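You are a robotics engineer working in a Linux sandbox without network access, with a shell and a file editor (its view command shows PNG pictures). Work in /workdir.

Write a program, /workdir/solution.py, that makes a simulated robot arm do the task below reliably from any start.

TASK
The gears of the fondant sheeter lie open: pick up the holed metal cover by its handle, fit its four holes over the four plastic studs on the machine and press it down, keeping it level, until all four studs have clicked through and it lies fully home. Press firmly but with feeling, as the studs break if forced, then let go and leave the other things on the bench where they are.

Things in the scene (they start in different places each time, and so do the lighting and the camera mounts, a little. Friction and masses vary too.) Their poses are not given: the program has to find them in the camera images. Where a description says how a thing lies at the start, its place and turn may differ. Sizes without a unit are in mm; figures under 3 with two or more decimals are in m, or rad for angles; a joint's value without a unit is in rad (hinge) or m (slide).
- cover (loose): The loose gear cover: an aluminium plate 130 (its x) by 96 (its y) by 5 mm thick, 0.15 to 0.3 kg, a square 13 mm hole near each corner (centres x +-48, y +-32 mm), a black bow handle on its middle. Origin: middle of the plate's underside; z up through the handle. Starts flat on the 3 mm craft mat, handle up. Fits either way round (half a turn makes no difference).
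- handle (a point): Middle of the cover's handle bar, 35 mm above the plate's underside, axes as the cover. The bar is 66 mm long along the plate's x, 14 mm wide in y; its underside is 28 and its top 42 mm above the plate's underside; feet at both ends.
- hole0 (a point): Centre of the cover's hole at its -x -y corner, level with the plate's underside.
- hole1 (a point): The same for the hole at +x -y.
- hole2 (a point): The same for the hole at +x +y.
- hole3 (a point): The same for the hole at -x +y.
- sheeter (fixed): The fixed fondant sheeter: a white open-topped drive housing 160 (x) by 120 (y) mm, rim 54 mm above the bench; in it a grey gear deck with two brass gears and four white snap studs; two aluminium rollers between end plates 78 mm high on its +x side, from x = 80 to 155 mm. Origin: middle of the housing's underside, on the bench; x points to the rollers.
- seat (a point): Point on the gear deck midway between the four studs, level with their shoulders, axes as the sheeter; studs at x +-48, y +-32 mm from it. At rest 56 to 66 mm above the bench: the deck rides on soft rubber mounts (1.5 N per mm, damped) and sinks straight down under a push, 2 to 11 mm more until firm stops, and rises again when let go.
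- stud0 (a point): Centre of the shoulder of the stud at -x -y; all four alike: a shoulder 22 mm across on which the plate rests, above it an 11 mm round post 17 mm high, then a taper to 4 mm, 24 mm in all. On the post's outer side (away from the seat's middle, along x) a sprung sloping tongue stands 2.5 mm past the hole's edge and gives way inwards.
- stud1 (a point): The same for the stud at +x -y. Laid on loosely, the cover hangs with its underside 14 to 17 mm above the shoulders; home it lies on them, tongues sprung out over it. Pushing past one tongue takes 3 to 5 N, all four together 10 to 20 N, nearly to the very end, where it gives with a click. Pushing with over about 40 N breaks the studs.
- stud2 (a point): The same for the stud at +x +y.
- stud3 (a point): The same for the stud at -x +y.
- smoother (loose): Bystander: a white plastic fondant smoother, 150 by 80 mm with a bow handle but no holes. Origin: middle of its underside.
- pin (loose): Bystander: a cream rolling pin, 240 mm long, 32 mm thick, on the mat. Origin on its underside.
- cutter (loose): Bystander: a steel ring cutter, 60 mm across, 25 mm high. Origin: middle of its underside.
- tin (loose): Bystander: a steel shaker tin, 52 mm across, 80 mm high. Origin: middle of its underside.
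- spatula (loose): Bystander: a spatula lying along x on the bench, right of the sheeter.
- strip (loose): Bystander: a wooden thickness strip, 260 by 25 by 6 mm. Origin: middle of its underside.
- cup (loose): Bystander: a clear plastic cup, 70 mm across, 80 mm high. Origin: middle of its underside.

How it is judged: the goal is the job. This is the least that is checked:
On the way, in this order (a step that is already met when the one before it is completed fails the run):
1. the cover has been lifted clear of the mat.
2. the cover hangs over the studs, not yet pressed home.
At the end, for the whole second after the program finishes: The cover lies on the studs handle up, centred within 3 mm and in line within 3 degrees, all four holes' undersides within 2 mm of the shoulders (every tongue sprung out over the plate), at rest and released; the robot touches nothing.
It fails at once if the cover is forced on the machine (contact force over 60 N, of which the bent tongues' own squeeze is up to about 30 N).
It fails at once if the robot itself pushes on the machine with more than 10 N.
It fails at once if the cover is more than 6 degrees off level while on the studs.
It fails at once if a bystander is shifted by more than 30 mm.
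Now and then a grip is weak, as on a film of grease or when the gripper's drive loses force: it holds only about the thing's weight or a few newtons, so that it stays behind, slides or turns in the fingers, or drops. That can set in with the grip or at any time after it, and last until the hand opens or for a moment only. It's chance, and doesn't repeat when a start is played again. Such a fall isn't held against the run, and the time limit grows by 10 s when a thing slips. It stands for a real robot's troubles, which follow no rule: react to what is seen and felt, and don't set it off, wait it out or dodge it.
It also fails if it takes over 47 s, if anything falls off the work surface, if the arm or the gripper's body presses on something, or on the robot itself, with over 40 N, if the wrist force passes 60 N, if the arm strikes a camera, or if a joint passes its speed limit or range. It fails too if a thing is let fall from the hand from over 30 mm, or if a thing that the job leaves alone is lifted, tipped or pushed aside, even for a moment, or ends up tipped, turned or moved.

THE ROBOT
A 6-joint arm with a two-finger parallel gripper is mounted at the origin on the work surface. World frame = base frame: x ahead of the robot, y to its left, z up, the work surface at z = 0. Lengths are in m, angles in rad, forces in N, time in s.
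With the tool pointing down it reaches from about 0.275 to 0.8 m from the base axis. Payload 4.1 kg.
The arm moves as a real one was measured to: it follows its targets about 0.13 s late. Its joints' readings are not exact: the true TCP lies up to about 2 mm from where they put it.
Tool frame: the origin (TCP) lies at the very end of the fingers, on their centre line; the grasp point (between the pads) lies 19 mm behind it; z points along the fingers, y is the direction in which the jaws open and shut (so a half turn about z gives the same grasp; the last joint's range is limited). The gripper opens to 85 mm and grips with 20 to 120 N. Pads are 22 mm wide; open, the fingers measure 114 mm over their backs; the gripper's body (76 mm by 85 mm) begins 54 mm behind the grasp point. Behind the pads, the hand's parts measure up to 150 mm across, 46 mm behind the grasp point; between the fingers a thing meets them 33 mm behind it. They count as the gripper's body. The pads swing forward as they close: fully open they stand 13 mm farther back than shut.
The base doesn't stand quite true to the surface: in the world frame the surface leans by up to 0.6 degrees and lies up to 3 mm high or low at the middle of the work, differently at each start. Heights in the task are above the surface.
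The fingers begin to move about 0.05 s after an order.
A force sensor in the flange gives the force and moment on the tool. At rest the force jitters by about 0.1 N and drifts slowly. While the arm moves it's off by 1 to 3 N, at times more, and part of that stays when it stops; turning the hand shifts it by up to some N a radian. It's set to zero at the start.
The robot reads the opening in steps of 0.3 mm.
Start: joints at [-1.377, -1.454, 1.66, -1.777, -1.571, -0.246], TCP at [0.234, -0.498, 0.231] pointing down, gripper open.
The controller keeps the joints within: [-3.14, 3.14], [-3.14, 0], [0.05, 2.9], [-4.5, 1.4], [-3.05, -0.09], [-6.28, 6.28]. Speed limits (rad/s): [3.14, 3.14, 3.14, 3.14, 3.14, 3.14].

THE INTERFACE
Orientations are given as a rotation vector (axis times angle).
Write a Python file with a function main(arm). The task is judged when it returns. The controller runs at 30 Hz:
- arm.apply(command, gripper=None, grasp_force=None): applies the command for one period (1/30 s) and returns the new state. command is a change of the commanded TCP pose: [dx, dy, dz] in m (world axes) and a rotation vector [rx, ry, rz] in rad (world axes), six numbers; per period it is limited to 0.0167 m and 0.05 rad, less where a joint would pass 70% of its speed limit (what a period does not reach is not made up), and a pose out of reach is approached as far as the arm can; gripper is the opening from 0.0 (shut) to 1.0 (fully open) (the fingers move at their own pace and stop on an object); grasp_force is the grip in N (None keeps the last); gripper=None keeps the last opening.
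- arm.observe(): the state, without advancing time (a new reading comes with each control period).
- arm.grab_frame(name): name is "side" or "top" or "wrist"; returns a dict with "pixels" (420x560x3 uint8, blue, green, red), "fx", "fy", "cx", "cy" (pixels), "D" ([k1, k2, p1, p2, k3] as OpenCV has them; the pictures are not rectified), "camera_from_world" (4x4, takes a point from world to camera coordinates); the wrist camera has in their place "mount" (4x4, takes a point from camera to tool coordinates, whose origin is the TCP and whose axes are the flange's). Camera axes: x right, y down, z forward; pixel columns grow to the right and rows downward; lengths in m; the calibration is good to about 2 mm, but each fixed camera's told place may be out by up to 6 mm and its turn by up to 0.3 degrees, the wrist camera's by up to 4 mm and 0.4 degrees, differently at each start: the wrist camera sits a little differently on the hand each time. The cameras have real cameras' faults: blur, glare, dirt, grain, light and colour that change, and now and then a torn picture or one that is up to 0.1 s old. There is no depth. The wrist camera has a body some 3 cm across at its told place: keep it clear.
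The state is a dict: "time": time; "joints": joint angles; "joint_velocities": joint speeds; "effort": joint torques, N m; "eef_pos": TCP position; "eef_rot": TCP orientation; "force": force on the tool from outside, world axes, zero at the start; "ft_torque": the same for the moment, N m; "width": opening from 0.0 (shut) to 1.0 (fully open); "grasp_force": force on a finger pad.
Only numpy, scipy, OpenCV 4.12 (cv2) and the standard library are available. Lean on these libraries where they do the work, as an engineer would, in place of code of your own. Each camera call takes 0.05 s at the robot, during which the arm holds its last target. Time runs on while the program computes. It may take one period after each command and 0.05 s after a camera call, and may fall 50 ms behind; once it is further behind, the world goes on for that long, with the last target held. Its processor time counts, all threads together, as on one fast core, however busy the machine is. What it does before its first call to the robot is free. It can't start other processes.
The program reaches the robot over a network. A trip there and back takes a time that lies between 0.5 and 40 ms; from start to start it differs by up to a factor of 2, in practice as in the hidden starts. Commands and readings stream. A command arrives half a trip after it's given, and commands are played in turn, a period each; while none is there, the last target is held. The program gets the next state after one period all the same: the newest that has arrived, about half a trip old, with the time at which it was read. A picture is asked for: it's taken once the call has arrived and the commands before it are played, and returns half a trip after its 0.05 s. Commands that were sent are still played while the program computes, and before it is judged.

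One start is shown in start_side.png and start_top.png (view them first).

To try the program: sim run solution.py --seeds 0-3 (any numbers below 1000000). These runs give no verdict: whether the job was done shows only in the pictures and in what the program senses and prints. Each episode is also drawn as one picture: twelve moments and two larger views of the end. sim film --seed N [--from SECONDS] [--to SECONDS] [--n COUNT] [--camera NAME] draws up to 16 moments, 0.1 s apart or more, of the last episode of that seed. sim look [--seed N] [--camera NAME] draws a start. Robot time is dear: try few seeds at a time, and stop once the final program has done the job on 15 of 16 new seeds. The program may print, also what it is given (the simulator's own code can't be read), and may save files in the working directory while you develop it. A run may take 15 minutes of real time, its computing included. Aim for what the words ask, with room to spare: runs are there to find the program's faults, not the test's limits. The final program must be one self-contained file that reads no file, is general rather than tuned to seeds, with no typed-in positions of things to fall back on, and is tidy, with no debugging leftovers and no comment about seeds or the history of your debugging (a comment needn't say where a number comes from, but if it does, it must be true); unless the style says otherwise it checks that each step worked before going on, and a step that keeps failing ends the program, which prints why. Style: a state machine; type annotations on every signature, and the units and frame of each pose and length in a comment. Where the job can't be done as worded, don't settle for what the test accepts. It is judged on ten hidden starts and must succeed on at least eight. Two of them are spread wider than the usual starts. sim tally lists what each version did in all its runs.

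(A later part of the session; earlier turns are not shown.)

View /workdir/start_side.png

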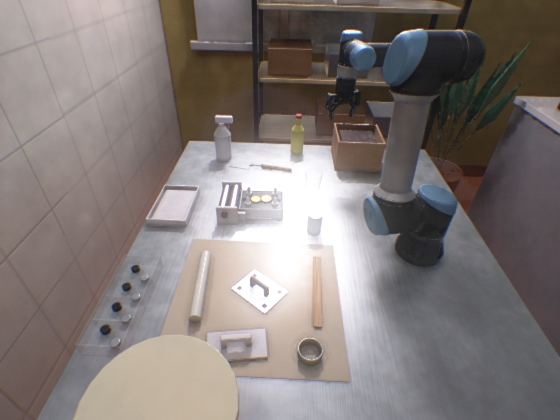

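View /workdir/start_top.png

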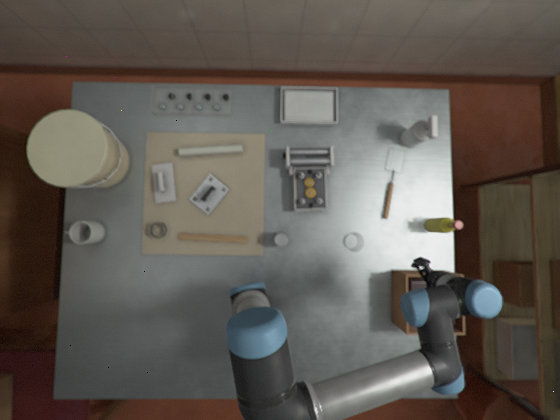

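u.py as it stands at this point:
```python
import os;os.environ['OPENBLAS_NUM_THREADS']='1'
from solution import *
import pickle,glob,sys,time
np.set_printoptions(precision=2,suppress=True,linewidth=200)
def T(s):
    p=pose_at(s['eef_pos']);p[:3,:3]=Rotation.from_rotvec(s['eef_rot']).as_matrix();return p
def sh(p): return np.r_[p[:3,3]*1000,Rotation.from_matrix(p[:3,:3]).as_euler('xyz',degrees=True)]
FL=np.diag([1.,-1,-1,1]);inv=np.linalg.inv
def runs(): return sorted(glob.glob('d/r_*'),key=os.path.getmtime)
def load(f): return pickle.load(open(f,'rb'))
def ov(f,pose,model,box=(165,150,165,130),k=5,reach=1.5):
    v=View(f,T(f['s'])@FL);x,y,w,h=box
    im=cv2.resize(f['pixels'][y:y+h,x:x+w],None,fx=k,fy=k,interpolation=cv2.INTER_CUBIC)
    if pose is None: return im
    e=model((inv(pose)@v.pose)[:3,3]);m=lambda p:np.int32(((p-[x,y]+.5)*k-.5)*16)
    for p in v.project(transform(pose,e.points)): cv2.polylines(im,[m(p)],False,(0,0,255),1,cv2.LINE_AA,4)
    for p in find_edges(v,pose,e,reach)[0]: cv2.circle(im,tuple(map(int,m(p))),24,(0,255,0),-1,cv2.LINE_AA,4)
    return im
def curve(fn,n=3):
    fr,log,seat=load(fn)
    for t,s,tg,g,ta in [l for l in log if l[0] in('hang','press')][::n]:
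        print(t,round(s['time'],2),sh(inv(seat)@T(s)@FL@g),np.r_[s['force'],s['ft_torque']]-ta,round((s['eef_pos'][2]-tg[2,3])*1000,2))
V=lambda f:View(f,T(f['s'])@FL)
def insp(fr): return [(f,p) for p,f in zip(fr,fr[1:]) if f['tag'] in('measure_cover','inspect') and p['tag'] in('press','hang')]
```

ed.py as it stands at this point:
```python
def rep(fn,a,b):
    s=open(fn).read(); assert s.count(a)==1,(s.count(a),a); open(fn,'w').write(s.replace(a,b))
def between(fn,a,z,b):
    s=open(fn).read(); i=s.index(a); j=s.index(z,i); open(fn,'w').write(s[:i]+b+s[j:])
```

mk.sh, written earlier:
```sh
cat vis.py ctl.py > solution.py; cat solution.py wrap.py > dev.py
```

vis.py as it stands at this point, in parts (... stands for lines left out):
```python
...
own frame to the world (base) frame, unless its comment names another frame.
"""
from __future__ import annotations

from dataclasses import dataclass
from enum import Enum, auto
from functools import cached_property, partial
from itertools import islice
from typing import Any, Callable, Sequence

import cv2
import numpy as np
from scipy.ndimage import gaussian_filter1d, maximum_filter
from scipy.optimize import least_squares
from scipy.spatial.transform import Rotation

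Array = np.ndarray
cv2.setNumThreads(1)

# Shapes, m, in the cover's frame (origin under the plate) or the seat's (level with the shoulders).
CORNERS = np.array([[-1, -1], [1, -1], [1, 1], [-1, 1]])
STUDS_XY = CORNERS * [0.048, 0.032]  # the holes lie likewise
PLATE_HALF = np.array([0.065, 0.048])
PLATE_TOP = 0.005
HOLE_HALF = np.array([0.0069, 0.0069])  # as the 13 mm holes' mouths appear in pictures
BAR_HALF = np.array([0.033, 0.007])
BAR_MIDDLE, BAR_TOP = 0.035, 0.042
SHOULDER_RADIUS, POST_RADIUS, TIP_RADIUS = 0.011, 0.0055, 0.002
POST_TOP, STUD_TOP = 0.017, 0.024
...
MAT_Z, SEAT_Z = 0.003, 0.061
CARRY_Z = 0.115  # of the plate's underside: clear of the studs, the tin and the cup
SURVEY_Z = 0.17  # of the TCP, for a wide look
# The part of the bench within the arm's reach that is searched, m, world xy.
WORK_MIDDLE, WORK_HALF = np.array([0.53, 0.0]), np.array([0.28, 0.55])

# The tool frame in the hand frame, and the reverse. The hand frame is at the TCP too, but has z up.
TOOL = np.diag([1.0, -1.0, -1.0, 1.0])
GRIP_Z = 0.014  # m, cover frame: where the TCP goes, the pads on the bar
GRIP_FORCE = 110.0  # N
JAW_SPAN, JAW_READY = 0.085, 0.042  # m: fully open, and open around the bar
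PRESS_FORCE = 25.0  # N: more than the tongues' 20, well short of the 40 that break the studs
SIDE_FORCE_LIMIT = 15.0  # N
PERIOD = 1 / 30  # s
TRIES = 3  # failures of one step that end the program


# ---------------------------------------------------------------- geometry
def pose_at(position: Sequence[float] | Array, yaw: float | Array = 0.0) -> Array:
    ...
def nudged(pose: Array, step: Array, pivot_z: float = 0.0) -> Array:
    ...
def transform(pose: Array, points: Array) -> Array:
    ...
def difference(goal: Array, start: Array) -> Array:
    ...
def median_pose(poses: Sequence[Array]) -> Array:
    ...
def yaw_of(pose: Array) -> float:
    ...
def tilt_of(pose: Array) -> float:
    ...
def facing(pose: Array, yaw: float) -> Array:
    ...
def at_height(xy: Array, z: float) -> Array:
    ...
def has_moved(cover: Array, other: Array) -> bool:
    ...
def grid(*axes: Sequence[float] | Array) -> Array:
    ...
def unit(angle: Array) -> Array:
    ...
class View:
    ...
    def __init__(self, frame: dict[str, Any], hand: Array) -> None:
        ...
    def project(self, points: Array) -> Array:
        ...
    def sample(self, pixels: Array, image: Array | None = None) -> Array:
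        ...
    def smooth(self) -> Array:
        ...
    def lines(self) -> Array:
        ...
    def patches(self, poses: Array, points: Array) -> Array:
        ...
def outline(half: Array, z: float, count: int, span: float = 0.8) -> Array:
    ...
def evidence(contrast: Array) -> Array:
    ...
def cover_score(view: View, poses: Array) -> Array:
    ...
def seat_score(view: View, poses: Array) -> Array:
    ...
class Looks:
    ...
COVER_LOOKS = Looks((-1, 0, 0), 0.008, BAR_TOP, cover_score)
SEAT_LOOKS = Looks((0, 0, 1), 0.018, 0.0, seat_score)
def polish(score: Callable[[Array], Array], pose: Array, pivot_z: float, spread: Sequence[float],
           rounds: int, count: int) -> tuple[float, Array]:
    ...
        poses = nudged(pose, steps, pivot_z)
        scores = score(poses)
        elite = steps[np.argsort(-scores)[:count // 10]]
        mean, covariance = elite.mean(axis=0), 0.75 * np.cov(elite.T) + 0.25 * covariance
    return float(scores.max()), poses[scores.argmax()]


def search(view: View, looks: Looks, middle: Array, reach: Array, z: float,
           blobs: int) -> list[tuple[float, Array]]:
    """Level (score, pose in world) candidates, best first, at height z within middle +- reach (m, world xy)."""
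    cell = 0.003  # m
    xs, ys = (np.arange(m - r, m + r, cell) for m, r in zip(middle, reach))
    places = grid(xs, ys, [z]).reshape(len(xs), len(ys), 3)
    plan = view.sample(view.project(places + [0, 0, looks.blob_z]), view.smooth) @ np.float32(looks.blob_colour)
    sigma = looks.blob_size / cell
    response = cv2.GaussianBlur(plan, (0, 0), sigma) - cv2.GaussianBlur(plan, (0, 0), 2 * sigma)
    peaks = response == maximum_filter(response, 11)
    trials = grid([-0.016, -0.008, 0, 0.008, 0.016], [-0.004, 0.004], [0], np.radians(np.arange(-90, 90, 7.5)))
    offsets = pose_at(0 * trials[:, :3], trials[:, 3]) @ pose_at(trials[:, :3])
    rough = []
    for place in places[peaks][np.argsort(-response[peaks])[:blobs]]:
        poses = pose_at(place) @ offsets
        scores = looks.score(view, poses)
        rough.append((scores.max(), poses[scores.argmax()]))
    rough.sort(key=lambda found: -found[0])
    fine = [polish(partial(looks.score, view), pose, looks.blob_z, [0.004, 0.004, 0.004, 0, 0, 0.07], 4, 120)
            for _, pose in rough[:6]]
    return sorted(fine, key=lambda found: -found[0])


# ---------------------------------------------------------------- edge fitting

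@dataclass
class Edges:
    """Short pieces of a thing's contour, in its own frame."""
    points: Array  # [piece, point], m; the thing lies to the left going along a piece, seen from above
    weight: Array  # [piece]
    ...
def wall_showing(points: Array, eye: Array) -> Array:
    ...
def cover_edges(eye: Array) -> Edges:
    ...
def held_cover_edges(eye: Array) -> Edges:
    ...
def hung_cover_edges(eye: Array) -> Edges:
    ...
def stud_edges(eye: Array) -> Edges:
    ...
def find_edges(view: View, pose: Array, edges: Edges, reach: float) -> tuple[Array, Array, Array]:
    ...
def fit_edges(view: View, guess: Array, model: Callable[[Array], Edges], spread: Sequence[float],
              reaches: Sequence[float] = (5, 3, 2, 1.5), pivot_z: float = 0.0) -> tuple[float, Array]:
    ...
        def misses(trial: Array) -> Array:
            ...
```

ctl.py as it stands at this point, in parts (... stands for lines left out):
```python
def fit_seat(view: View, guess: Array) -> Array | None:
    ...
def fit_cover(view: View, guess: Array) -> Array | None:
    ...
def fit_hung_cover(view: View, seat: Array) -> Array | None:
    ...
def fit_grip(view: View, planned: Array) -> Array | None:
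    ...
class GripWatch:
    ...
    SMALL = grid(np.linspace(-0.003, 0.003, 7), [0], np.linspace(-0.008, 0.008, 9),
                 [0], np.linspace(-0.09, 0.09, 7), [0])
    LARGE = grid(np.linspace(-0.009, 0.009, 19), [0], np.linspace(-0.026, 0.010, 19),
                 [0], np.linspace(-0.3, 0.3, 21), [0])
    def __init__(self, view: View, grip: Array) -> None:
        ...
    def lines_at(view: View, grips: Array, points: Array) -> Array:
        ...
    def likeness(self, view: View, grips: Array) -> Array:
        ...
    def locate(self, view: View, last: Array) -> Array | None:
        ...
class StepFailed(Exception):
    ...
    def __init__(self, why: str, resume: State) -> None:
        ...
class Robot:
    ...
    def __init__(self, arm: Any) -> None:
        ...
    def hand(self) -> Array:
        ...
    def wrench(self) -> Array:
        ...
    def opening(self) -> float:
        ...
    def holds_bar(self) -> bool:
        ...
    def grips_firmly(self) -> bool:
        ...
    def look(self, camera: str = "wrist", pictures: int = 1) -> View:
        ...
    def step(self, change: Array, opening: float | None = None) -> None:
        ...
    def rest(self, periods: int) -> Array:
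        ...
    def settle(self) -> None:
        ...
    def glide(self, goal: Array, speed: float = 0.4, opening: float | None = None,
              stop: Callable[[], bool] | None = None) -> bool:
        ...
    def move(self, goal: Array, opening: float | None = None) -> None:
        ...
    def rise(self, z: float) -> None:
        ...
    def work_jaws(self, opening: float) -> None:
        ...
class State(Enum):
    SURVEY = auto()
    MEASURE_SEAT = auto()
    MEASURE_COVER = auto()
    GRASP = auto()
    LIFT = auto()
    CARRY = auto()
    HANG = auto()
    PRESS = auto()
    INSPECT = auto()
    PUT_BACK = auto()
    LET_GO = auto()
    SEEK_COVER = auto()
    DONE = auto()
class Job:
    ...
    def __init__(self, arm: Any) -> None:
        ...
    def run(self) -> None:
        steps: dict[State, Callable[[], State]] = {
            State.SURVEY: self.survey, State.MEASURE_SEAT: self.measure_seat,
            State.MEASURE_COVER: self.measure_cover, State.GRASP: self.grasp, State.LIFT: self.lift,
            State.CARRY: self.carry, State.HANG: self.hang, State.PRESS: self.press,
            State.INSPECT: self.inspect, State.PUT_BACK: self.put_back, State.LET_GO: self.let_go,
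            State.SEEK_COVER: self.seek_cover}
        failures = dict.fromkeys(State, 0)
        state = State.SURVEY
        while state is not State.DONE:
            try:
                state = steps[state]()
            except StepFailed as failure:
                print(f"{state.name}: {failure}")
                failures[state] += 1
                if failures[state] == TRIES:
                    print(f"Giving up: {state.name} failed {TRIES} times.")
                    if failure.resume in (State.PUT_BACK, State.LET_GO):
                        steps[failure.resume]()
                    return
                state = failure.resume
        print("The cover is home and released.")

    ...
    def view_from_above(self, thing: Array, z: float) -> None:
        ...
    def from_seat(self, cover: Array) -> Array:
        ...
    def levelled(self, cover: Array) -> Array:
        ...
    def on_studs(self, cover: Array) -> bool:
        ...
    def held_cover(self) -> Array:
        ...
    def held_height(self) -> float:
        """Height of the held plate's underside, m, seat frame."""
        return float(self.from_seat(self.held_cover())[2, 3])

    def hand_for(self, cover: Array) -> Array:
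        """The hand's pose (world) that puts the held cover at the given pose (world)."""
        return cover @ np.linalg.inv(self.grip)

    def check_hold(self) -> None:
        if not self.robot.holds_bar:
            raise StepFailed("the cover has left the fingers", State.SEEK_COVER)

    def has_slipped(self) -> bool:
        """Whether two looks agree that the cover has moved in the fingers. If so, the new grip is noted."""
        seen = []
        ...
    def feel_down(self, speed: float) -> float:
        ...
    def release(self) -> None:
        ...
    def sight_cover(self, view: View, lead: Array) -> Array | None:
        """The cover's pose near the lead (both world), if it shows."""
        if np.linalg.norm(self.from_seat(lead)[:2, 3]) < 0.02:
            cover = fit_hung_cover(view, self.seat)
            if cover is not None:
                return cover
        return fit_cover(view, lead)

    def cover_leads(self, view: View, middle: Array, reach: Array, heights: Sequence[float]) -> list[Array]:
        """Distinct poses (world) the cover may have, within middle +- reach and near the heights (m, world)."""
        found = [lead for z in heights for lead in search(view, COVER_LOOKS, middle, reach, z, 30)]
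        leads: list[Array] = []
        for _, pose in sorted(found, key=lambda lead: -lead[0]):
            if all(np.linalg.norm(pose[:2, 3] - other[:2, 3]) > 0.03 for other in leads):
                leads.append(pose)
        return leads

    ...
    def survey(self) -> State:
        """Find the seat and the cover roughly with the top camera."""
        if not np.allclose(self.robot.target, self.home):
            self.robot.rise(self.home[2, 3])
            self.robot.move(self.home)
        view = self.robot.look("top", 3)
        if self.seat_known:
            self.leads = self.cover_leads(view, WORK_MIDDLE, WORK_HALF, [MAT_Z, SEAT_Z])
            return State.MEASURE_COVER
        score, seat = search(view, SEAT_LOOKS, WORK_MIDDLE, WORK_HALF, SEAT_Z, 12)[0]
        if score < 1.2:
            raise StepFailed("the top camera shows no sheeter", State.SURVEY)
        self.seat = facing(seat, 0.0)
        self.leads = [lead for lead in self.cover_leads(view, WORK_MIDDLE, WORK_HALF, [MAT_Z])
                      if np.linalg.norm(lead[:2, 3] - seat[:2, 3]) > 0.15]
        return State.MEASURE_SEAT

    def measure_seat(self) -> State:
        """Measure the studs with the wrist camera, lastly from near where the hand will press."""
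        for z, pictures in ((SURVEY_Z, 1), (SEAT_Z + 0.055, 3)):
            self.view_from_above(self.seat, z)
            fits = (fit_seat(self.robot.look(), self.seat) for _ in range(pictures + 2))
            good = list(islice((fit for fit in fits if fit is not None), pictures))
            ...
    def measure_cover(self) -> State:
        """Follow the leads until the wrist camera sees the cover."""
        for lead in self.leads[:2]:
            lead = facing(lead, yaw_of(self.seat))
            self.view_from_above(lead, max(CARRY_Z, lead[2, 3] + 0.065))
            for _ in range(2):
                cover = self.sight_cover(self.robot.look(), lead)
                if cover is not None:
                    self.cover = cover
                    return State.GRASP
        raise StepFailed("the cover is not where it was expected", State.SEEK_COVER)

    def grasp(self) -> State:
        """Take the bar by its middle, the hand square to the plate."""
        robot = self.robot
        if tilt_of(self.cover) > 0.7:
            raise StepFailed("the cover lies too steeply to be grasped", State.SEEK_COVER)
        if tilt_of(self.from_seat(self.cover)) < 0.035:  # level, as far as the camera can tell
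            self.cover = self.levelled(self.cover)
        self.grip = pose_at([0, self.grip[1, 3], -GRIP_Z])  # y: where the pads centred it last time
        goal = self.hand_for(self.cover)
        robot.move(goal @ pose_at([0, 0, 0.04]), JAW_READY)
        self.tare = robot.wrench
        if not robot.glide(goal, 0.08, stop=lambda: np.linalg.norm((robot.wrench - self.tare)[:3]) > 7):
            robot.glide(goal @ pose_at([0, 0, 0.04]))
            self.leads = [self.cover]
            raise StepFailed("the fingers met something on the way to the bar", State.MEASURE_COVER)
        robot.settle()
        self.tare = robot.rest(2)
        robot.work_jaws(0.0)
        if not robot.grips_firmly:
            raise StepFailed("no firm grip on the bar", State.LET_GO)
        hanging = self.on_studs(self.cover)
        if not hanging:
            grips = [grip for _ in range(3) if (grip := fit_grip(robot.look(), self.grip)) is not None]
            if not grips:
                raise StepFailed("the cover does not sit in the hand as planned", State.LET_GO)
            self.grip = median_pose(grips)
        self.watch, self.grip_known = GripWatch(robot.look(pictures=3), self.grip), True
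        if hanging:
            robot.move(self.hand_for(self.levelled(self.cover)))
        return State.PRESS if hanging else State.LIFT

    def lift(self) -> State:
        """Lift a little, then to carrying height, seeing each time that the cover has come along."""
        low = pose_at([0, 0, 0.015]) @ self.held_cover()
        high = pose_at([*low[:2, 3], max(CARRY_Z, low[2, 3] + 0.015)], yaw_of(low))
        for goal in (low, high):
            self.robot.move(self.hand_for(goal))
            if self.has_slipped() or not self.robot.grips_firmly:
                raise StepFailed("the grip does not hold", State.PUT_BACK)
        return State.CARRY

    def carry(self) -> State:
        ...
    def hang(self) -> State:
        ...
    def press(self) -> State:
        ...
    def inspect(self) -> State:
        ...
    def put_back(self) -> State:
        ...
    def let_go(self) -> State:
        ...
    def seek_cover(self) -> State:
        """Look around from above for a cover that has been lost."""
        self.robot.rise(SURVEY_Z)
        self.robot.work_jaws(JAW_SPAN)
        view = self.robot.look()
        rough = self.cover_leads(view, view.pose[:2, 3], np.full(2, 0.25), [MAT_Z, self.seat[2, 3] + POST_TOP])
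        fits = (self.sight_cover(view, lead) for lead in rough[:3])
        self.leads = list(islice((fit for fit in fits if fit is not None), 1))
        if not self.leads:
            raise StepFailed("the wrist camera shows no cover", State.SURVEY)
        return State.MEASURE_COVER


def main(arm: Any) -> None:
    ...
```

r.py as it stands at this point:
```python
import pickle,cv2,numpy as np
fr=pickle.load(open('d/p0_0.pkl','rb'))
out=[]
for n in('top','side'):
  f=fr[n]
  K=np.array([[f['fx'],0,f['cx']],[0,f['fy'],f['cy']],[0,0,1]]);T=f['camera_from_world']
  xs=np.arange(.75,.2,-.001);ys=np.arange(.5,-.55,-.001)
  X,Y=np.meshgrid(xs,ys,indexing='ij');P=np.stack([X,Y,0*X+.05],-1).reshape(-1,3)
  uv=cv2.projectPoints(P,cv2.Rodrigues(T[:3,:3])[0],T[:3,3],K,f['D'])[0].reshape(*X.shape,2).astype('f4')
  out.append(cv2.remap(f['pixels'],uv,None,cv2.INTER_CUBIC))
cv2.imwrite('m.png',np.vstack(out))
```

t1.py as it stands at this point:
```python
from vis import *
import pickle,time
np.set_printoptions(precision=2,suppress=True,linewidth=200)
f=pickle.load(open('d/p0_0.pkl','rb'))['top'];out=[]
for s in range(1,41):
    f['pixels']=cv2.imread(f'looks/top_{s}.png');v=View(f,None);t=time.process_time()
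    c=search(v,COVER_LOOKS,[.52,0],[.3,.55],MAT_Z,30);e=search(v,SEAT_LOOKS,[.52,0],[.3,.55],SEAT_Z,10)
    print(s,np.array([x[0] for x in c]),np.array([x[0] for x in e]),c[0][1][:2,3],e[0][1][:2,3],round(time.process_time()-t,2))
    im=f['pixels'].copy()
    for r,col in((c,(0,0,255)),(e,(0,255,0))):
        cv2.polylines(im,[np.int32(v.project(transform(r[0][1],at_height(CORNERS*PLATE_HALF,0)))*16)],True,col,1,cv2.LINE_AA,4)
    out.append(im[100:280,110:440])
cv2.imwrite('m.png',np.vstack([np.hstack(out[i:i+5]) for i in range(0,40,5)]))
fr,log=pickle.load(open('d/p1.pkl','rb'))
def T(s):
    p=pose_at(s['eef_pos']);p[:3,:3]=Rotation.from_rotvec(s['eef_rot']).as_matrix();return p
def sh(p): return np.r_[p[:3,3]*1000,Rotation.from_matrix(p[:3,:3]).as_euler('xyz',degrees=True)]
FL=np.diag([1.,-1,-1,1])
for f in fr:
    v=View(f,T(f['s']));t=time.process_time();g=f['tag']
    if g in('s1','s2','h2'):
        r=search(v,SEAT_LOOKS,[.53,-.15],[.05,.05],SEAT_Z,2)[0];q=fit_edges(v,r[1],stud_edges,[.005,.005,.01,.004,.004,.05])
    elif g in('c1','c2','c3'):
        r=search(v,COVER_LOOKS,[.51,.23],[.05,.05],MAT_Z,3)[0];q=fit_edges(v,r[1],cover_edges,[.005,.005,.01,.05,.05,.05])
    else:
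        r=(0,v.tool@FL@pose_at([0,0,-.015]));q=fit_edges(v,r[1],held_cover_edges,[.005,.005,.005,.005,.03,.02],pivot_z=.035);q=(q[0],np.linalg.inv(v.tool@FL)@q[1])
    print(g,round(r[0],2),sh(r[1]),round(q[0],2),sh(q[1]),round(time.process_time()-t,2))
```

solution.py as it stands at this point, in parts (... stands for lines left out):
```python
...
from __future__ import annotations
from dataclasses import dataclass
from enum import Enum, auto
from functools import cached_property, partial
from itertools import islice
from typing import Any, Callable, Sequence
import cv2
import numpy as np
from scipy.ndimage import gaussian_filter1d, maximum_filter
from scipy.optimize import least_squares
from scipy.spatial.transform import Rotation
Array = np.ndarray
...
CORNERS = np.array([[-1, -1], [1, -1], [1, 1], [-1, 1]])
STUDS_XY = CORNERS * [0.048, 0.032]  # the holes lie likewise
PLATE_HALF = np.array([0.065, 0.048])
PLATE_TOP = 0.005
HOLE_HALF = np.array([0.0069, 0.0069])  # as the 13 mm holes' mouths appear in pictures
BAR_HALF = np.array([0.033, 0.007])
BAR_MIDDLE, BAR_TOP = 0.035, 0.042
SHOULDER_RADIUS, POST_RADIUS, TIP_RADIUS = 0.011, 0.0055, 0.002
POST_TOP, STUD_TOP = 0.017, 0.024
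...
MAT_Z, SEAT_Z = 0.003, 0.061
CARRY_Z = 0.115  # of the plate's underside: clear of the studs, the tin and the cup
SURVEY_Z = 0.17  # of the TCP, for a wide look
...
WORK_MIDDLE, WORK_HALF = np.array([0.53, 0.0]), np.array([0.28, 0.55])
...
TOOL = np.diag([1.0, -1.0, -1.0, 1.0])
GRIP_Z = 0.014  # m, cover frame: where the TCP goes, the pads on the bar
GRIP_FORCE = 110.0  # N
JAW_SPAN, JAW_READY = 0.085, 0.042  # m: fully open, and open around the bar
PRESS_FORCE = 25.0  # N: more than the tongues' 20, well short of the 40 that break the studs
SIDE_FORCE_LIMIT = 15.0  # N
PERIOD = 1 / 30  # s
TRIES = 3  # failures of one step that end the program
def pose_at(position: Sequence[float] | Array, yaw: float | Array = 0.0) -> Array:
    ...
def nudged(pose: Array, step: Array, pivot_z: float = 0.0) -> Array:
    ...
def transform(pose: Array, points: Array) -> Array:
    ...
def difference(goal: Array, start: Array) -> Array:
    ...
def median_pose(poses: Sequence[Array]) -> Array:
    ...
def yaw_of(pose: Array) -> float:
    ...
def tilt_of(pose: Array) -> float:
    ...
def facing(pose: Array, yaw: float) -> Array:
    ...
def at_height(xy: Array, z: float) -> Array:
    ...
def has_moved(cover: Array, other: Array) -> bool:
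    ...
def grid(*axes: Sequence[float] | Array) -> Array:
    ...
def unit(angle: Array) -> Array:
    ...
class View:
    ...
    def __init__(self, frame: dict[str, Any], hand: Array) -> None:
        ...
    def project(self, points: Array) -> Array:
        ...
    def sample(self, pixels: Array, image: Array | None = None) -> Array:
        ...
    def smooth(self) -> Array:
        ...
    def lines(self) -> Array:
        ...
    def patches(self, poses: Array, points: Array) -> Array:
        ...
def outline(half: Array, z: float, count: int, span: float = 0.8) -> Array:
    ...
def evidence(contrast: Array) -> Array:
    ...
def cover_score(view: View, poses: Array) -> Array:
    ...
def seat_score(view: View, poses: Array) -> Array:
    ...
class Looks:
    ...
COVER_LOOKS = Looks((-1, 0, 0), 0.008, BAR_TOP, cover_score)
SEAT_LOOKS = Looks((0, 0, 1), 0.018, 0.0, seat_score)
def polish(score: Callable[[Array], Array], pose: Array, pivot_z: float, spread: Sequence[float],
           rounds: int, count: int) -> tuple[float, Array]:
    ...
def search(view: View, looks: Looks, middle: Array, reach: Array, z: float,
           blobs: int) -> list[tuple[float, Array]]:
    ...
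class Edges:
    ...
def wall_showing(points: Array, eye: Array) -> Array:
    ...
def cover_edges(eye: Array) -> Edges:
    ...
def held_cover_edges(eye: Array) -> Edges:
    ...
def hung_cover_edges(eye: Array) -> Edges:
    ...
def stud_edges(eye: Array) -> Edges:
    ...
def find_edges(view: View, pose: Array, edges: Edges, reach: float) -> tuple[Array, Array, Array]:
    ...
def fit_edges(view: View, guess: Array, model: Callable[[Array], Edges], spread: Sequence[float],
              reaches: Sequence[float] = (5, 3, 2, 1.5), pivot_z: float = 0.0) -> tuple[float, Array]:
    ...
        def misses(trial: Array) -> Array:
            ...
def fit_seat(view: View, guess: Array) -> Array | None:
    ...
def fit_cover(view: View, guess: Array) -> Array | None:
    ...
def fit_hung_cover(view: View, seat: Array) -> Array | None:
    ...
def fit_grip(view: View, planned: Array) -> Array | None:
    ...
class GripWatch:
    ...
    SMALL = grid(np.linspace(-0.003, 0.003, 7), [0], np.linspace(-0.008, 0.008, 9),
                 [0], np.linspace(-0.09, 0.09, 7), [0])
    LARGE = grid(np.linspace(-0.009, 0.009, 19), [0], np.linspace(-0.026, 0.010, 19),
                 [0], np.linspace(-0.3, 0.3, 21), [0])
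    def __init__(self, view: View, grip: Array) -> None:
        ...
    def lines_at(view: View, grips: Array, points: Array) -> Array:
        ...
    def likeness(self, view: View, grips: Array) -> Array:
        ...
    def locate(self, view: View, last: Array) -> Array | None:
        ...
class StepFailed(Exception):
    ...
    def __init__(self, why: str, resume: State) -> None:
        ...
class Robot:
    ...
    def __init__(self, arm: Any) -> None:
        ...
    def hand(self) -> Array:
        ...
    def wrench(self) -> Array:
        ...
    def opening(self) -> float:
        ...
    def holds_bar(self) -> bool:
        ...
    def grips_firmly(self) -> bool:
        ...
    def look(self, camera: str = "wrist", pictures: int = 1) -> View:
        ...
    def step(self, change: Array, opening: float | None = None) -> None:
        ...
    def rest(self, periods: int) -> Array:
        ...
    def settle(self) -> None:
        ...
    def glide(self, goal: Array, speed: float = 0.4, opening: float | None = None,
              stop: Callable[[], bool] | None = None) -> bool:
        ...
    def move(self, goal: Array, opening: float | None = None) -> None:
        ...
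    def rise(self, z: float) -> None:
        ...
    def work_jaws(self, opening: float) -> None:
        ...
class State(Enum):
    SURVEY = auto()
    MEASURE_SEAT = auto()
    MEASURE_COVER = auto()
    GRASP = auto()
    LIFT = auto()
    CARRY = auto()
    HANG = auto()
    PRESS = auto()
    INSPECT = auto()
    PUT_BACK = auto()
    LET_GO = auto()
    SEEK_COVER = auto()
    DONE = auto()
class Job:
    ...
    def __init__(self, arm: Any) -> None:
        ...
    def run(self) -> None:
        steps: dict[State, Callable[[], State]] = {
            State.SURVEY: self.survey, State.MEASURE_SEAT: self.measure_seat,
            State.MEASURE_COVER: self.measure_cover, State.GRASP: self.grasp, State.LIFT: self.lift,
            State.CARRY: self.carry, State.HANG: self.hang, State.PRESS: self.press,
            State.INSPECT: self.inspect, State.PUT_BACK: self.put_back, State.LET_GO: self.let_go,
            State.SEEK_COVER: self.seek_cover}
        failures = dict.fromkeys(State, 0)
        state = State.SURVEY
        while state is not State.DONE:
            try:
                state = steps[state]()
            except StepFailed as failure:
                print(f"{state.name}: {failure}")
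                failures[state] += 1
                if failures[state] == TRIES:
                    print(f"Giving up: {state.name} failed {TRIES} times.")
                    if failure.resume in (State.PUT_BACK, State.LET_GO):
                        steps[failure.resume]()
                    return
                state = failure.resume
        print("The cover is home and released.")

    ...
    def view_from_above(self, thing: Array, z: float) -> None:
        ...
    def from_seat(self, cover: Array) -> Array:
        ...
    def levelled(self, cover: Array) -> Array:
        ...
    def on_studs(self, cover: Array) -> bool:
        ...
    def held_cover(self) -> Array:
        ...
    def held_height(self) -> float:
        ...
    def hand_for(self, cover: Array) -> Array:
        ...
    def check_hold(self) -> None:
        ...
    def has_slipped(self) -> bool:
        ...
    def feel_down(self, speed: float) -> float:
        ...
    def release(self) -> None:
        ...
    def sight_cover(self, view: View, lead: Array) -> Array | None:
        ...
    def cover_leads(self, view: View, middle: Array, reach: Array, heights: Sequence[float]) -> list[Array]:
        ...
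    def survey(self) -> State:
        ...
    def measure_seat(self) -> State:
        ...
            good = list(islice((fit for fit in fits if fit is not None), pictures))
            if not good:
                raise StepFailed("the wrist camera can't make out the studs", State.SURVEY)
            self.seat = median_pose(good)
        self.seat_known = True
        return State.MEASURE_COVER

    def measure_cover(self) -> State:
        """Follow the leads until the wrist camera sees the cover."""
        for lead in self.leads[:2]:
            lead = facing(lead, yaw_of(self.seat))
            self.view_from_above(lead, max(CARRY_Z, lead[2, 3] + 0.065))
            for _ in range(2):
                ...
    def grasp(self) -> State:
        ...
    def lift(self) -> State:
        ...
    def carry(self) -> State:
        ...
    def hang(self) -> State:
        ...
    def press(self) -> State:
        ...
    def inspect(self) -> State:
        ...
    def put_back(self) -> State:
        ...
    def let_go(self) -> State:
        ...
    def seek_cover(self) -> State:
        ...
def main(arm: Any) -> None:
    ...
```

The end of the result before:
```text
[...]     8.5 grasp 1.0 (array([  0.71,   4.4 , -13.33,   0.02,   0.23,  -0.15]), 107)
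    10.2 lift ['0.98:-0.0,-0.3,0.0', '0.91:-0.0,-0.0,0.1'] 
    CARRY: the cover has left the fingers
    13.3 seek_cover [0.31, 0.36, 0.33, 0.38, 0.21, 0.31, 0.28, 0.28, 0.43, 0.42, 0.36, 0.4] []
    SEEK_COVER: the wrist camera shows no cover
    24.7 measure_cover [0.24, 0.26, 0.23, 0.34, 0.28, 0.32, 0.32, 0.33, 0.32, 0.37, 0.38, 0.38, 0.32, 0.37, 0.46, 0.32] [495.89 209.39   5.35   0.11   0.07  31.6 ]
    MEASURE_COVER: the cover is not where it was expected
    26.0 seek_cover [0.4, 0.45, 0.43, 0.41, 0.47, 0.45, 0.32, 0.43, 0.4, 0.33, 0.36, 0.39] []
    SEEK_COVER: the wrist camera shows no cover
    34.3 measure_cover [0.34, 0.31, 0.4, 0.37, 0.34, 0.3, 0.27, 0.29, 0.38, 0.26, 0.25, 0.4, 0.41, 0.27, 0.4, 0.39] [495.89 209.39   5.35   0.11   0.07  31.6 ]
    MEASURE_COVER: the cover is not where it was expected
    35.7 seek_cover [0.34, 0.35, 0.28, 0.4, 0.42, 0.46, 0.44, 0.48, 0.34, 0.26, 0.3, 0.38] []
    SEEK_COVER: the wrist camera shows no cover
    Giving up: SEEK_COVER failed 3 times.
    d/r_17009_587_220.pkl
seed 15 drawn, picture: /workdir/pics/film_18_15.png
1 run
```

```bash
cd /workdir; python3 - <<'E'
from u import *
I=[]
for fn in runs()[-2:]:
    fr,log,seat=load(fn)
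    I.append(np.hstack([[f for f in fr if f['tag']=='seek_cover'][0]['pixels'],cv2.resize([f for f in fr if f['name']=='top'][4]['pixels'][80:290,190:470],None,fx=2,fy=2)]))
cv2.imwrite('m3.png',np.vstack(I))
E
```

View /workdir/m3.png

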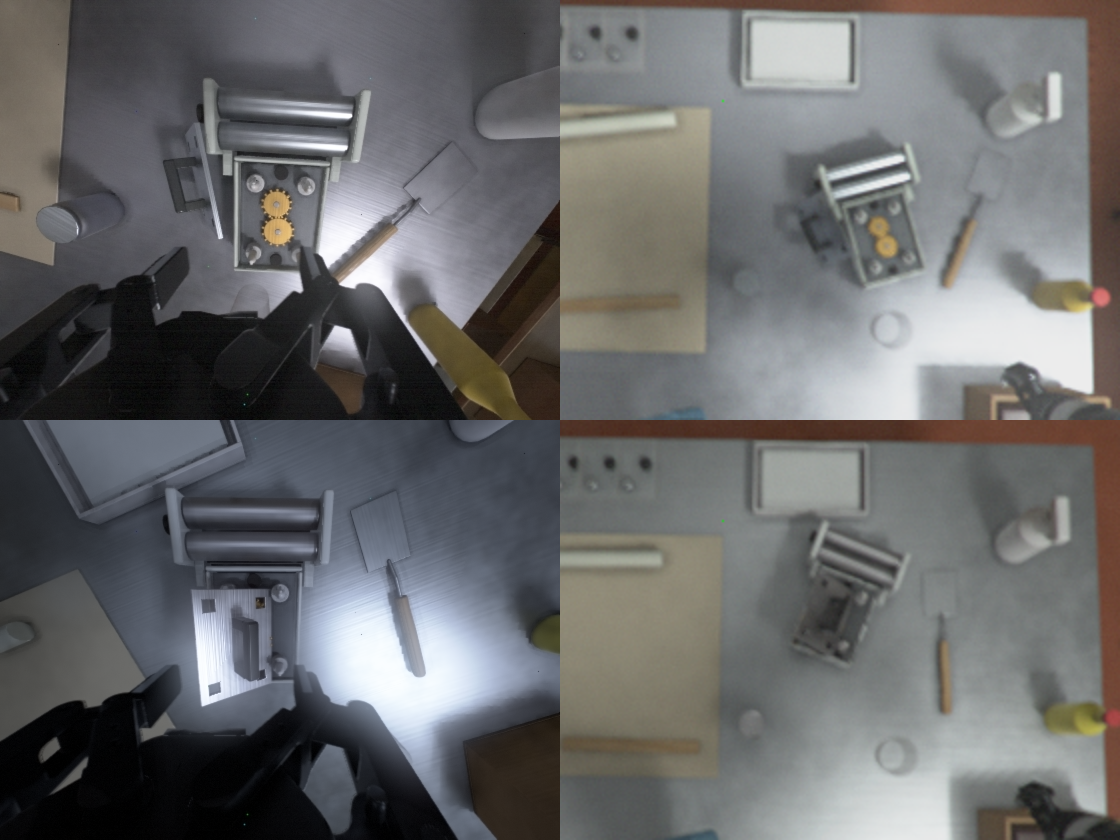

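```bash
cd /workdir; python3 - <<'E'
from ed import *
between('vis.py','def search(view','    trials = grid([-0.016','''def blob_places(view: View, looks: Looks, middle: Array, reach: Array, z: float, count: int) -> Array:
    """The likeliest places (m, world) of a level thing at height z within middle +- reach (m, world xy)."""
    cell = 0.003  # m
    xs, ys = (np.arange(m - r, m + r, cell) for m, r in zip(middle, reach))
    places = grid(xs, ys, [z]).reshape(len(xs), len(ys), 3)
    plan = view.sample(view.project(places + [0, 0, looks.blob_z]), view.smooth) @ np.float32(looks.blob_colour)
    sigma = looks.blob_size / cell
    response = cv2.GaussianBlur(plan, (0, 0), sigma) - cv2.GaussianBlur(plan, (0, 0), 2 * sigma)
    peaks = response == maximum_filter(response, 11)
    return places[peaks][np.argsort(-response[peaks])[:count]]


def search(view: View, looks: Looks, middle: Array, reach: Array, z: float,
           blobs: int) -> list[tuple[float, Array]]:
    """Level (score, pose in world) candidates, best first, at height z within middle +- reach (m, world xy)."""
''')
rep('vis.py','in places[peaks][np.argsort(-response[peaks])[:blobs]]:','in blob_places(view, looks, middle, reach, z, blobs):')
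E
sh mk.sh; cat > t2.py <<'E'
from u import *
from itertools import combinations
def by_holes(view):
    grey=view.smooth[...,0].astype(np.uint8)
    regions,_=cv2.MSER_create(delta=3,min_area=25,max_area=450,max_variation=0.5).detectRegions(grey)
    spots=[]
    for r in regions:
        c,(w,h),_=cv2.minAreaRect(r)
        if min(w,h)>0.55*max(w,h): spots.append((len(r)/((w+1)*(h+1)),np.array(c),max(w,h)+1))
    keep=[]
    for s in sorted(spots,key=lambda s:-s[0]):
        if s[0]>.6 and all(np.linalg.norm(s[1]-k[1])>5 for k in keep):keep.append(s)
    keep=keep[:40]
    K=np.array([[view.focal[0],0,view.centre[0]],[0,view.focal[1],view.centre[1]],[0,0,1]])
    from itertools import permutations
    P=[]
    C=np.array([k[1] for k in keep]);S=np.array([k[2] for k in keep]);D=np.linalg.norm(C[:,None]-C,axis=2)/((S[:,None]+S)/2)*.013
    like=np.abs(np.log(S[:,None]/S))<.45
    for b,a,c in np.argwhere((like&(np.abs(np.log(D/.096+1e-9))<.35))[:,:,None]&(like&(np.abs(np.log(D/.064+1e-9))<.35))[:,None,:]):
        u,w=C[a]-C[b],C[c]-C[b];sn=(u[0]*w[1]-u[1]*w[0])/np.linalg.norm(u)/np.linalg.norm(w)
        if abs(sn)<.85:continue
        obj=at_height(STUDS_XY[:3]*[1,np.sign(sn)],PLATE_TOP)
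        n,rs,ts=cv2.solveP3P(obj,C[[a,b,c]],K,None,cv2.SOLVEPNP_AP3P)
        P+=[nudged(view.pose,np.r_[t.ravel(),r.ravel()]) for r,t in zip(rs,ts) if np.isfinite(r).all()]
    P=np.array([p for p in P if tilt_of(p)<.8 and -.03<p[2,3]<.12]);print(len(keep),len(P))
    if not len(P):return []
    s=cover_score(view,P);return [(s[i],P[i]) for i in np.argsort(-s)[:3]]
for fn in runs()[-3:]+runs()[1:8]:
    fr,log,seat=load(fn);f=([f for f in fr if f['tag']=='seek_cover']+[f for f in fr if f['tag']=='measure_cover'])[0];v=V(f);t=time.process_time()
    for s,p in by_holes(v):
        q=fit_cover(v,p);print('  ',round(s,2),sh(p),None if q is None else sh(q),round(time.process_time()-t,2))
        if q is not None:break
E
python3 t2.py
```

```text
17 1
   2.53 [583.16 -35.78   5.68   3.65   2.29 -44.64] [583.77 -35.13   3.32   1.41   1.04 -44.53] 0.03
14 1
   1.15 [ 525.21 -357.58   92.47   13.86   11.13   16.39] None 0.13
9 8
   2.2 [ 583.88 -196.88   80.93  -33.91    0.42  159.  ] [ 584.03 -197.16   79.81  -36.49   -2.3   158.78] 0.03
4 12
   2.14 [564.61 146.85   0.31  -2.1   -6.29 151.58] [564.91 147.29   4.01  -0.3   -0.55 152.19] 0.03
7 9
   2.33 [508.17  96.36  -0.27   0.71  -6.35 103.1 ] [508.63  96.57   3.55  -0.64  -1.04 103.43] 0.03
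13 18
   2.5 [508.03 217.18   0.39   3.39   1.01  17.97] [507.91 217.35   2.27   0.45   0.63  17.61] 0.03
7 11
   2.29 [567.22 167.1   -0.42  -2.78  -5.75 -93.74] [567.69 167.23   2.75  -1.18  -0.06 -93.1 ] 0.03
9 10
   2.29 [559.35 152.3    7.97   3.38   1.94 -56.83] [559.1  152.68   7.41   0.52   0.42 -56.83] 0.03
11 16
   2.36 [459.34 144.15   1.95   2.5    2.13  53.21] [459.93 144.54   2.87   0.63   0.28  53.45] 0.03
9 14
   2.39 [495.23 175.68   4.89   4.06   3.88  85.24] [495.57 175.91   3.97   0.11   0.18  85.37] 0.03
```

```bash
cd /workdir; python3 - <<'E'
from ed import *
rep('vis.py','''# ---------------------------------------------------------------- edge fitting''','''def square_spots(view: View) -> Array:
    """Rows of [column, row, side] (px): the most nearly square even patches of the picture."""
    detector = cv2.MSER_create(delta=3, min_area=25, max_area=450, max_variation=0.5)
    rated = []
    for region in detector.detectRegions(view.smooth[..., 0].astype(np.uint8))[0]:
        centre, sides, _ = cv2.minAreaRect(region)
        fill = len(region) / np.prod(np.add(sides, 1))
        if fill > 0.6 and min(sides) > 0.55 * max(sides):
            rated.append((fill, *centre, max(sides) + 1))
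    spots = np.empty((0, 3))
    for _, *spot in sorted(rated, reverse=True):
        if (np.linalg.norm(spots[:, :2] - spot[:2], axis=1) > 5).all():
            spots = np.vstack([spots, spot])
    return spots[:40]


def search_by_holes(view: View) -> list[Array]:
    """Poses (world) of a cover that may be tilted, best first, from three of its holes in a wrist view."""
    spots = square_spots(view)
    centres, sides = spots[:, :2], spots[:, 2]
    spacing = cdist(centres, centres) * 4 * HOLE_HALF[0] / (sides[:, None] + sides)  # m, if both are holes
    alike = np.abs(np.log(sides[:, None] / sides)) < 0.45
    along_x, along_y = (alike & (spacing > 0.7 * pitch) & (spacing < 1.4 * pitch) for pitch in 2 * STUDS_XY[2])
    camera = np.vstack([np.c_[np.diag(view.focal), view.centre], [0, 0, 1]])
    poses = []
    for corner, first, last in np.argwhere(along_x[:, :, None] & along_y[:, None, :]):
        legs = centres[[first, last]] - centres[corner]
        sine = np.linalg.det(legs / np.linalg.norm(legs, axis=1, keepdims=True))
        if abs(sine) > 0.85:
            holes = at_height(STUDS_XY[:3] * [1, np.sign(sine)], PLATE_TOP)
            _, turns, shifts = cv2.solveP3P(holes, centres[[first, corner, last]], camera, None, cv2.SOLVEPNP_AP3P)
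            poses += [nudged(view.pose, np.r_[shift.ravel(), turn.ravel()])
                      for turn, shift in zip(turns, shifts) if np.isfinite(turn).all()]
    poses = [pose for pose in poses if tilt_of(pose) < STEEPEST_GRASP and -0.03 < pose[2, 3] < CARRY_Z]
    return [poses[i] for i in np.argsort(-cover_score(view, np.array(poses)))] if poses else []


# ---------------------------------------------------------------- edge fitting''')
rep('vis.py','from scipy.spatial.transform','from scipy.spatial.distance import cdist\nfrom scipy.spatial.transform')
rep('vis.py','GRIP_FORCE = 110.0  # N\n','GRIP_FORCE = 110.0  # N\nSTEEPEST_GRASP = 0.8  # rad off level\n')
rep('ctl.py','tilt_of(self.cover) > 0.7','tilt_of(self.cover) > STEEPEST_GRASP')
between('ctl.py','        rough = self.cover_leads(view, view.pose','def main','''        searches = (partial(search_by_holes, view),
                    partial(cover_leads, view, view.pose[:2, 3], np.full(2, 0.25), [MAT_Z, SEAT_Z + POST_TOP]))
        sightings = chain([fit_hung_cover(view, self.seat)],
                          (self.sight_cover(view, lead) for find in searches for lead in find()[:3]))
        cover = next((sighting for sighting in sightings if sighting is not None), None)
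        if cover is None:
            raise StepFailed("the wrist camera shows no cover", State.MEASURE_COVER if self.leads else State.SURVEY)
        self.leads = [cover]
        return State.MEASURE_COVER


''')
between('ctl.py','    def cover_leads(','    # States','')
rep('vis.py','def square_spots','''def cover_leads(view: View, middle: Array, reach: Array, heights: Sequence[float]) -> list[Array]:
    """Distinct level poses (world) the cover may have, best first, within middle +- reach (m, world xy)
    and near the heights (m, world z)."""
    found = [lead for z in heights for lead in search(view, COVER_LOOKS, middle, reach, z, 30)]
    leads: list[Array] = []
    for _, pose in sorted(found, key=lambda lead: -lead[0]):
        if all(np.linalg.norm(pose[:2, 3] - other[:2, 3]) > 0.03 for other in leads):
            leads.append(pose)
    return leads


def on_mat(view: View, cover: Array) -> bool:
    """Whether the ground around the cover (pose, world) is yellower than most of the bench, as the mat is."""
    bench = at_height(WORK_HALF * grid(np.linspace(-1, 1, 20), np.linspace(-1, 1, 20)), 0)
    usual = view.patches(pose_at([[*WORK_MIDDLE, 0]]), bench)[..., 2]
    around = view.patches(cover[None], outline(PLATE_HALF + 0.01, 0, 8))[..., 2]
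    return bool(np.median(around) > np.median(usual) + 4)


def square_spots''')
rep('vis.py','import islice','import chain, islice')
rep('ctl.py','''        if self.seat_known:
            self.leads = self.cover_leads(view, WORK_MIDDLE, WORK_HALF, [MAT_Z, SEAT_Z])''','''        if self.seat_known and self.grip_known:  # the cover was lost on its way to the seat
            ends = np.array([self.cover[:2, 3], self.seat[:2, 3]])
            self.leads = cover_leads(view, ends.mean(axis=0), np.ptp(ends, axis=0) / 2 + 0.1, [MAT_Z, SEAT_Z])''')
rep('ctl.py','''        self.leads = [lead for lead in self.cover_leads(view, WORK_MIDDLE, WORK_HALF, [MAT_Z])
                      if np.linalg.norm(lead[:2, 3] - seat[:2, 3]) > 0.15]
''','''        self.leads = [lead for lead in cover_leads(view, WORK_MIDDLE, WORK_HALF, [MAT_Z])
                      if np.linalg.norm(lead[:2, 3] - seat[:2, 3]) > 0.13]
        self.leads.sort(key=lambda lead: not on_mat(view, lead))
        if not self.leads:
            raise StepFailed("the top camera shows no cover", State.SURVEY)
''')
between('ctl.py','        """Follow the leads until','        raise StepFailed("the cover is not where','''        """Follow the likeliest lead and measure the cover there with the wrist camera."""
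        lead = facing(self.leads.pop(0), yaw_of(self.seat))
        self.view_from_above(lead, max(CARRY_Z, lead[2, 3] + 0.065))
        for _ in range(3):
            cover = self.sight_cover(self.robot.look(), lead)
            if cover is not None:
                self.cover = cover
                return State.GRASP
''')
rep('ctl.py','''        if not self.robot.holds_bar:
''','''        if not self.robot.holds_bar:
            self.leads = []
''')
rep('ctl.py','''        if not robot.glide(goal, 0.08, stop=lambda: np.linalg.norm((robot.wrench - self.tare)[:3]) > 7):''','''        speed = 0.08 if tilt_of(self.cover) < 0.1 else 0.025  # m/s: a tilted cover leans on something
        if not robot.glide(goal, speed, stop=lambda: self.load() > 7):''')
rep('ctl.py','    def check_hold(self) -> None:\n','''    def load(self) -> float:
        """Size of the force on the hand beyond the tare, N."""
        return float(np.linalg.norm((self.robot.wrench - self.tare)[:3]))

    def check_hold(self) -> None:
        """Fail the step if the fingers have closed on nothing."""
''')
rep('ctl.py','''            self.robot.move(self.hand_for(goal))
''','''            if not self.robot.glide(self.hand_for(goal), stop=lambda: self.load() > 18):
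                raise StepFailed("the cover is caught on something", State.PUT_BACK)
            self.robot.settle()
''')
E
sh mk.sh; python3 - <<'E'
from u import *
f=pickle.load(open('d/p0_0.pkl','rb'))['top']
for s in range(1,41):
    f['pixels']=cv2.imread(f'looks/top_{s}.png');v=View(f,None)
    print(s,[l[:2,3] for l in cover_leads(v,WORK_MIDDLE,WORK_HALF,[MAT_Z]) if on_mat(v,l)][:2])
print('false hung:',sum(fit_hung_cover(V(f),seat) is not None for fn in runs() for fr,log,seat in [load(fn)] for f in [f for f in fr if f['tag']=='measure_seat'][:2]+[f for f in fr if f['tag']=='measure_cover'][:1]))
E
for x in "15 0.85" "16 0.97"; do set -- $x; (cat dev.py inj.py; echo FRAC=$2) > devi.py; sim run devi.py --seeds $1; done
```

```text
1 [array([0.57, 0.16])]
2 [array([0.58, 0.14]), array([0.69, 0.12])]
3 [array([0.54, 0.06])]
4 [array([0.51, 0.19])]
5 [array([0.47, 0.14])]
6 [array([0.46, 0.11])]
7 [array([0.57, 0.12])]
8 [array([0.51, 0.18])]
9 [array([0.6, 0.1])]
10 [array([0.63, 0.07])]
11 [array([0.43, 0.18])]
12 [array([0.57, 0.22])]
13 [array([0.59, 0.11]), array([0.68, 0.08])]
14 [array([0.59, 0.1 ])]
15 [array([0.52, 0.18]), array([0.72, 0.18])]
16 [array([0.57, 0.07])]
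17 [array([0.54, 0.11])]
18 [array([0.58, 0.18])]
19 [array([0.57, 0.18])]
20 [array([0.5 , 0.14])]
21 [array([0.5 , 0.12])]
22 [array([0.42, 0.31])]
23 [array([0.53, 0.24])]
24 [array([0.46, 0.21])]
25 [array([0.49, 0.08])]
26 [array([0.52, 0.1 ])]
27 [array([0.57, 0.2 ])]
28 [array([0.56, 0.14]), array([0.67, 0.06])]
29 [array([0.56, 0.08])]
30 [array([0.48, 0.12])]
31 [array([0.5 , 0.08]), array([0.66, 0.09])]
32 [array([0.6, 0.2]), array([0.7 , 0.14])]
33 [array([0.48, 0.23])]
34 [array([0.48, 0.19])]
35 [array([0.47, 0.16])]
36 [array([0.55, 0.1 ])]
37 [array([0.54, 0.06])]
38 [array([0.59, 0.16])]
39 [array([0.54, 0.09]), array([0.65, 0.23])]
40 [array([0.45, 0.14])]
false hung: 1
seed 15: ran (33.42 s, 2.18 s of it while the program computed)
  peaks (forces smoothed over 0.04 s; joint_speed as a share of its limit): {'wrist_N': 24.0, 'joint_speed': 0.32}
  printed:
    3.5 measure_seat [0.97, 1.0, 0.98, 0.96] [ 587.01 -220.7    61.18    0.02    0.13  -21.08]
    5.4 measure_cover [0.95] [495.89 209.37   5.32   0.94   0.35  31.57]
    8.5 grasp 1.0 (array([  0.72,   4.37, -13.26,   0.03,   0.3 ,  -0.12]), 107)
    10.2 lift ['0.98:-0.0,-0.1,0.1', '0.91:-0.0,0.1,0.1'] 
    CARRY: the cover has left the fingers
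    13.3 seek_cover [0.48, 0.5, 0.48, 0.5, 0.5, 0.43, 0.96] [array([ 583.89, -197.23,   79.69,   36.35,    2.44,  -21.14])]
    14.3 measure_cover [0.89] [ 584.05 -197.52   79.22   36.55    2.6   -21.07]
    19.2 grasp 1.0 (array([ 1.3 ,  3.86, -9.67, -0.12, -0.51, -0.14]), 9)
    21.1 lift ['0.81:0.4,-2.7,-0.4', '0.47:0.1,-0.2,1.5'] 
    25.3 hang ['0.45:0.0,-0.1,1.6', '0.45:0.1,-0.5,1.0'] 
    30.2 press ['0.46:-0.3,-0.4,1.8', '0.42:0.1,-0.2,1.2', '0.50:-0.3,-1.2,1.2', '0.51:-0.3,-0.6,1.5'] [ 6.57  2.92 25.1   1.15  1.9   0.13]
    32.0 measure_cover [1.0, 1.0, 0.85, 0.73, 0.75, 0.75] [ 586.75 -220.22   59.78    0.65    0.66  -20.92]
    32.0 inspect [] [-0.42  0.36 -1.4   0.63  0.53  0.16]
    The cover is home and released.
    d/r_17440_587_220.pkl
seed 15 drawn, picture: /workdir/pics/film_19_15.png
1 run
seed 16: ran (23.6 s, 1.14 s of it while the program computed)
  peaks (forces smoothed over 0.04 s; joint_speed as a share of its limit): {'wrist_N': 26.02, 'joint_speed': 0.61}
  printed:
    3.4 measure_seat [0.52, 0.96, 0.41, 1.0, 1.0, 1.0] [ 500.49 -184.08   69.25   -0.16    0.11   -7.16]
    5.0 measure_cover [0.41, 0.93] [580.08 101.01   6.75  -0.08   0.07 -61.14]
    8.1 grasp 0.96 (array([  0.92,   0.72, -13.24,   0.03,  -0.05,  -0.17]), 107)
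    9.8 lift ['0.94:-0.1,-0.1,0.1', '0.85:0.0,0.4,0.2'] 
    11.4 hang ['None'] 
    HANG: the cover has left the fingers
    13.0 seek_cover [0.94, 0.94, 0.8, 0.73, 0.73, 0.58] [array([ 500.66, -184.33,   69.89,    2.46,    0.14,   -7.3 ])]
    13.8 measure_cover [0.98, 0.94, 0.77, 0.77, 0.79, 0.56] [ 500.53 -184.46   69.63    2.47    0.26   -7.19]
    17.0 grasp 0 (array([  0.  ,   0.72, -14.  ,   0.  ,   0.  ,   0.  ]), 109)
    20.4 press ['0.91:0.1,0.6,0.1', '0.91:-0.0,1.0,0.5', '0.90:-0.2,0.5,0.6'] [ 7.45  5.14 25.57  1.46  1.99  0.05]
    22.2 measure_cover [0.98, 0.98, 0.77, 0.66, 0.7, 0.48] [ 500.03 -184.11   67.36   -0.11    0.18   -7.11]
    22.2 inspect [] [-0.45 -0.08 -1.89  0.05  0.06  0.05]
    The cover is home and released.
    d/r_17468_500_184.pkl
seed 16 drawn, picture: /workdir/pics/film_20_16.png
1 run
```

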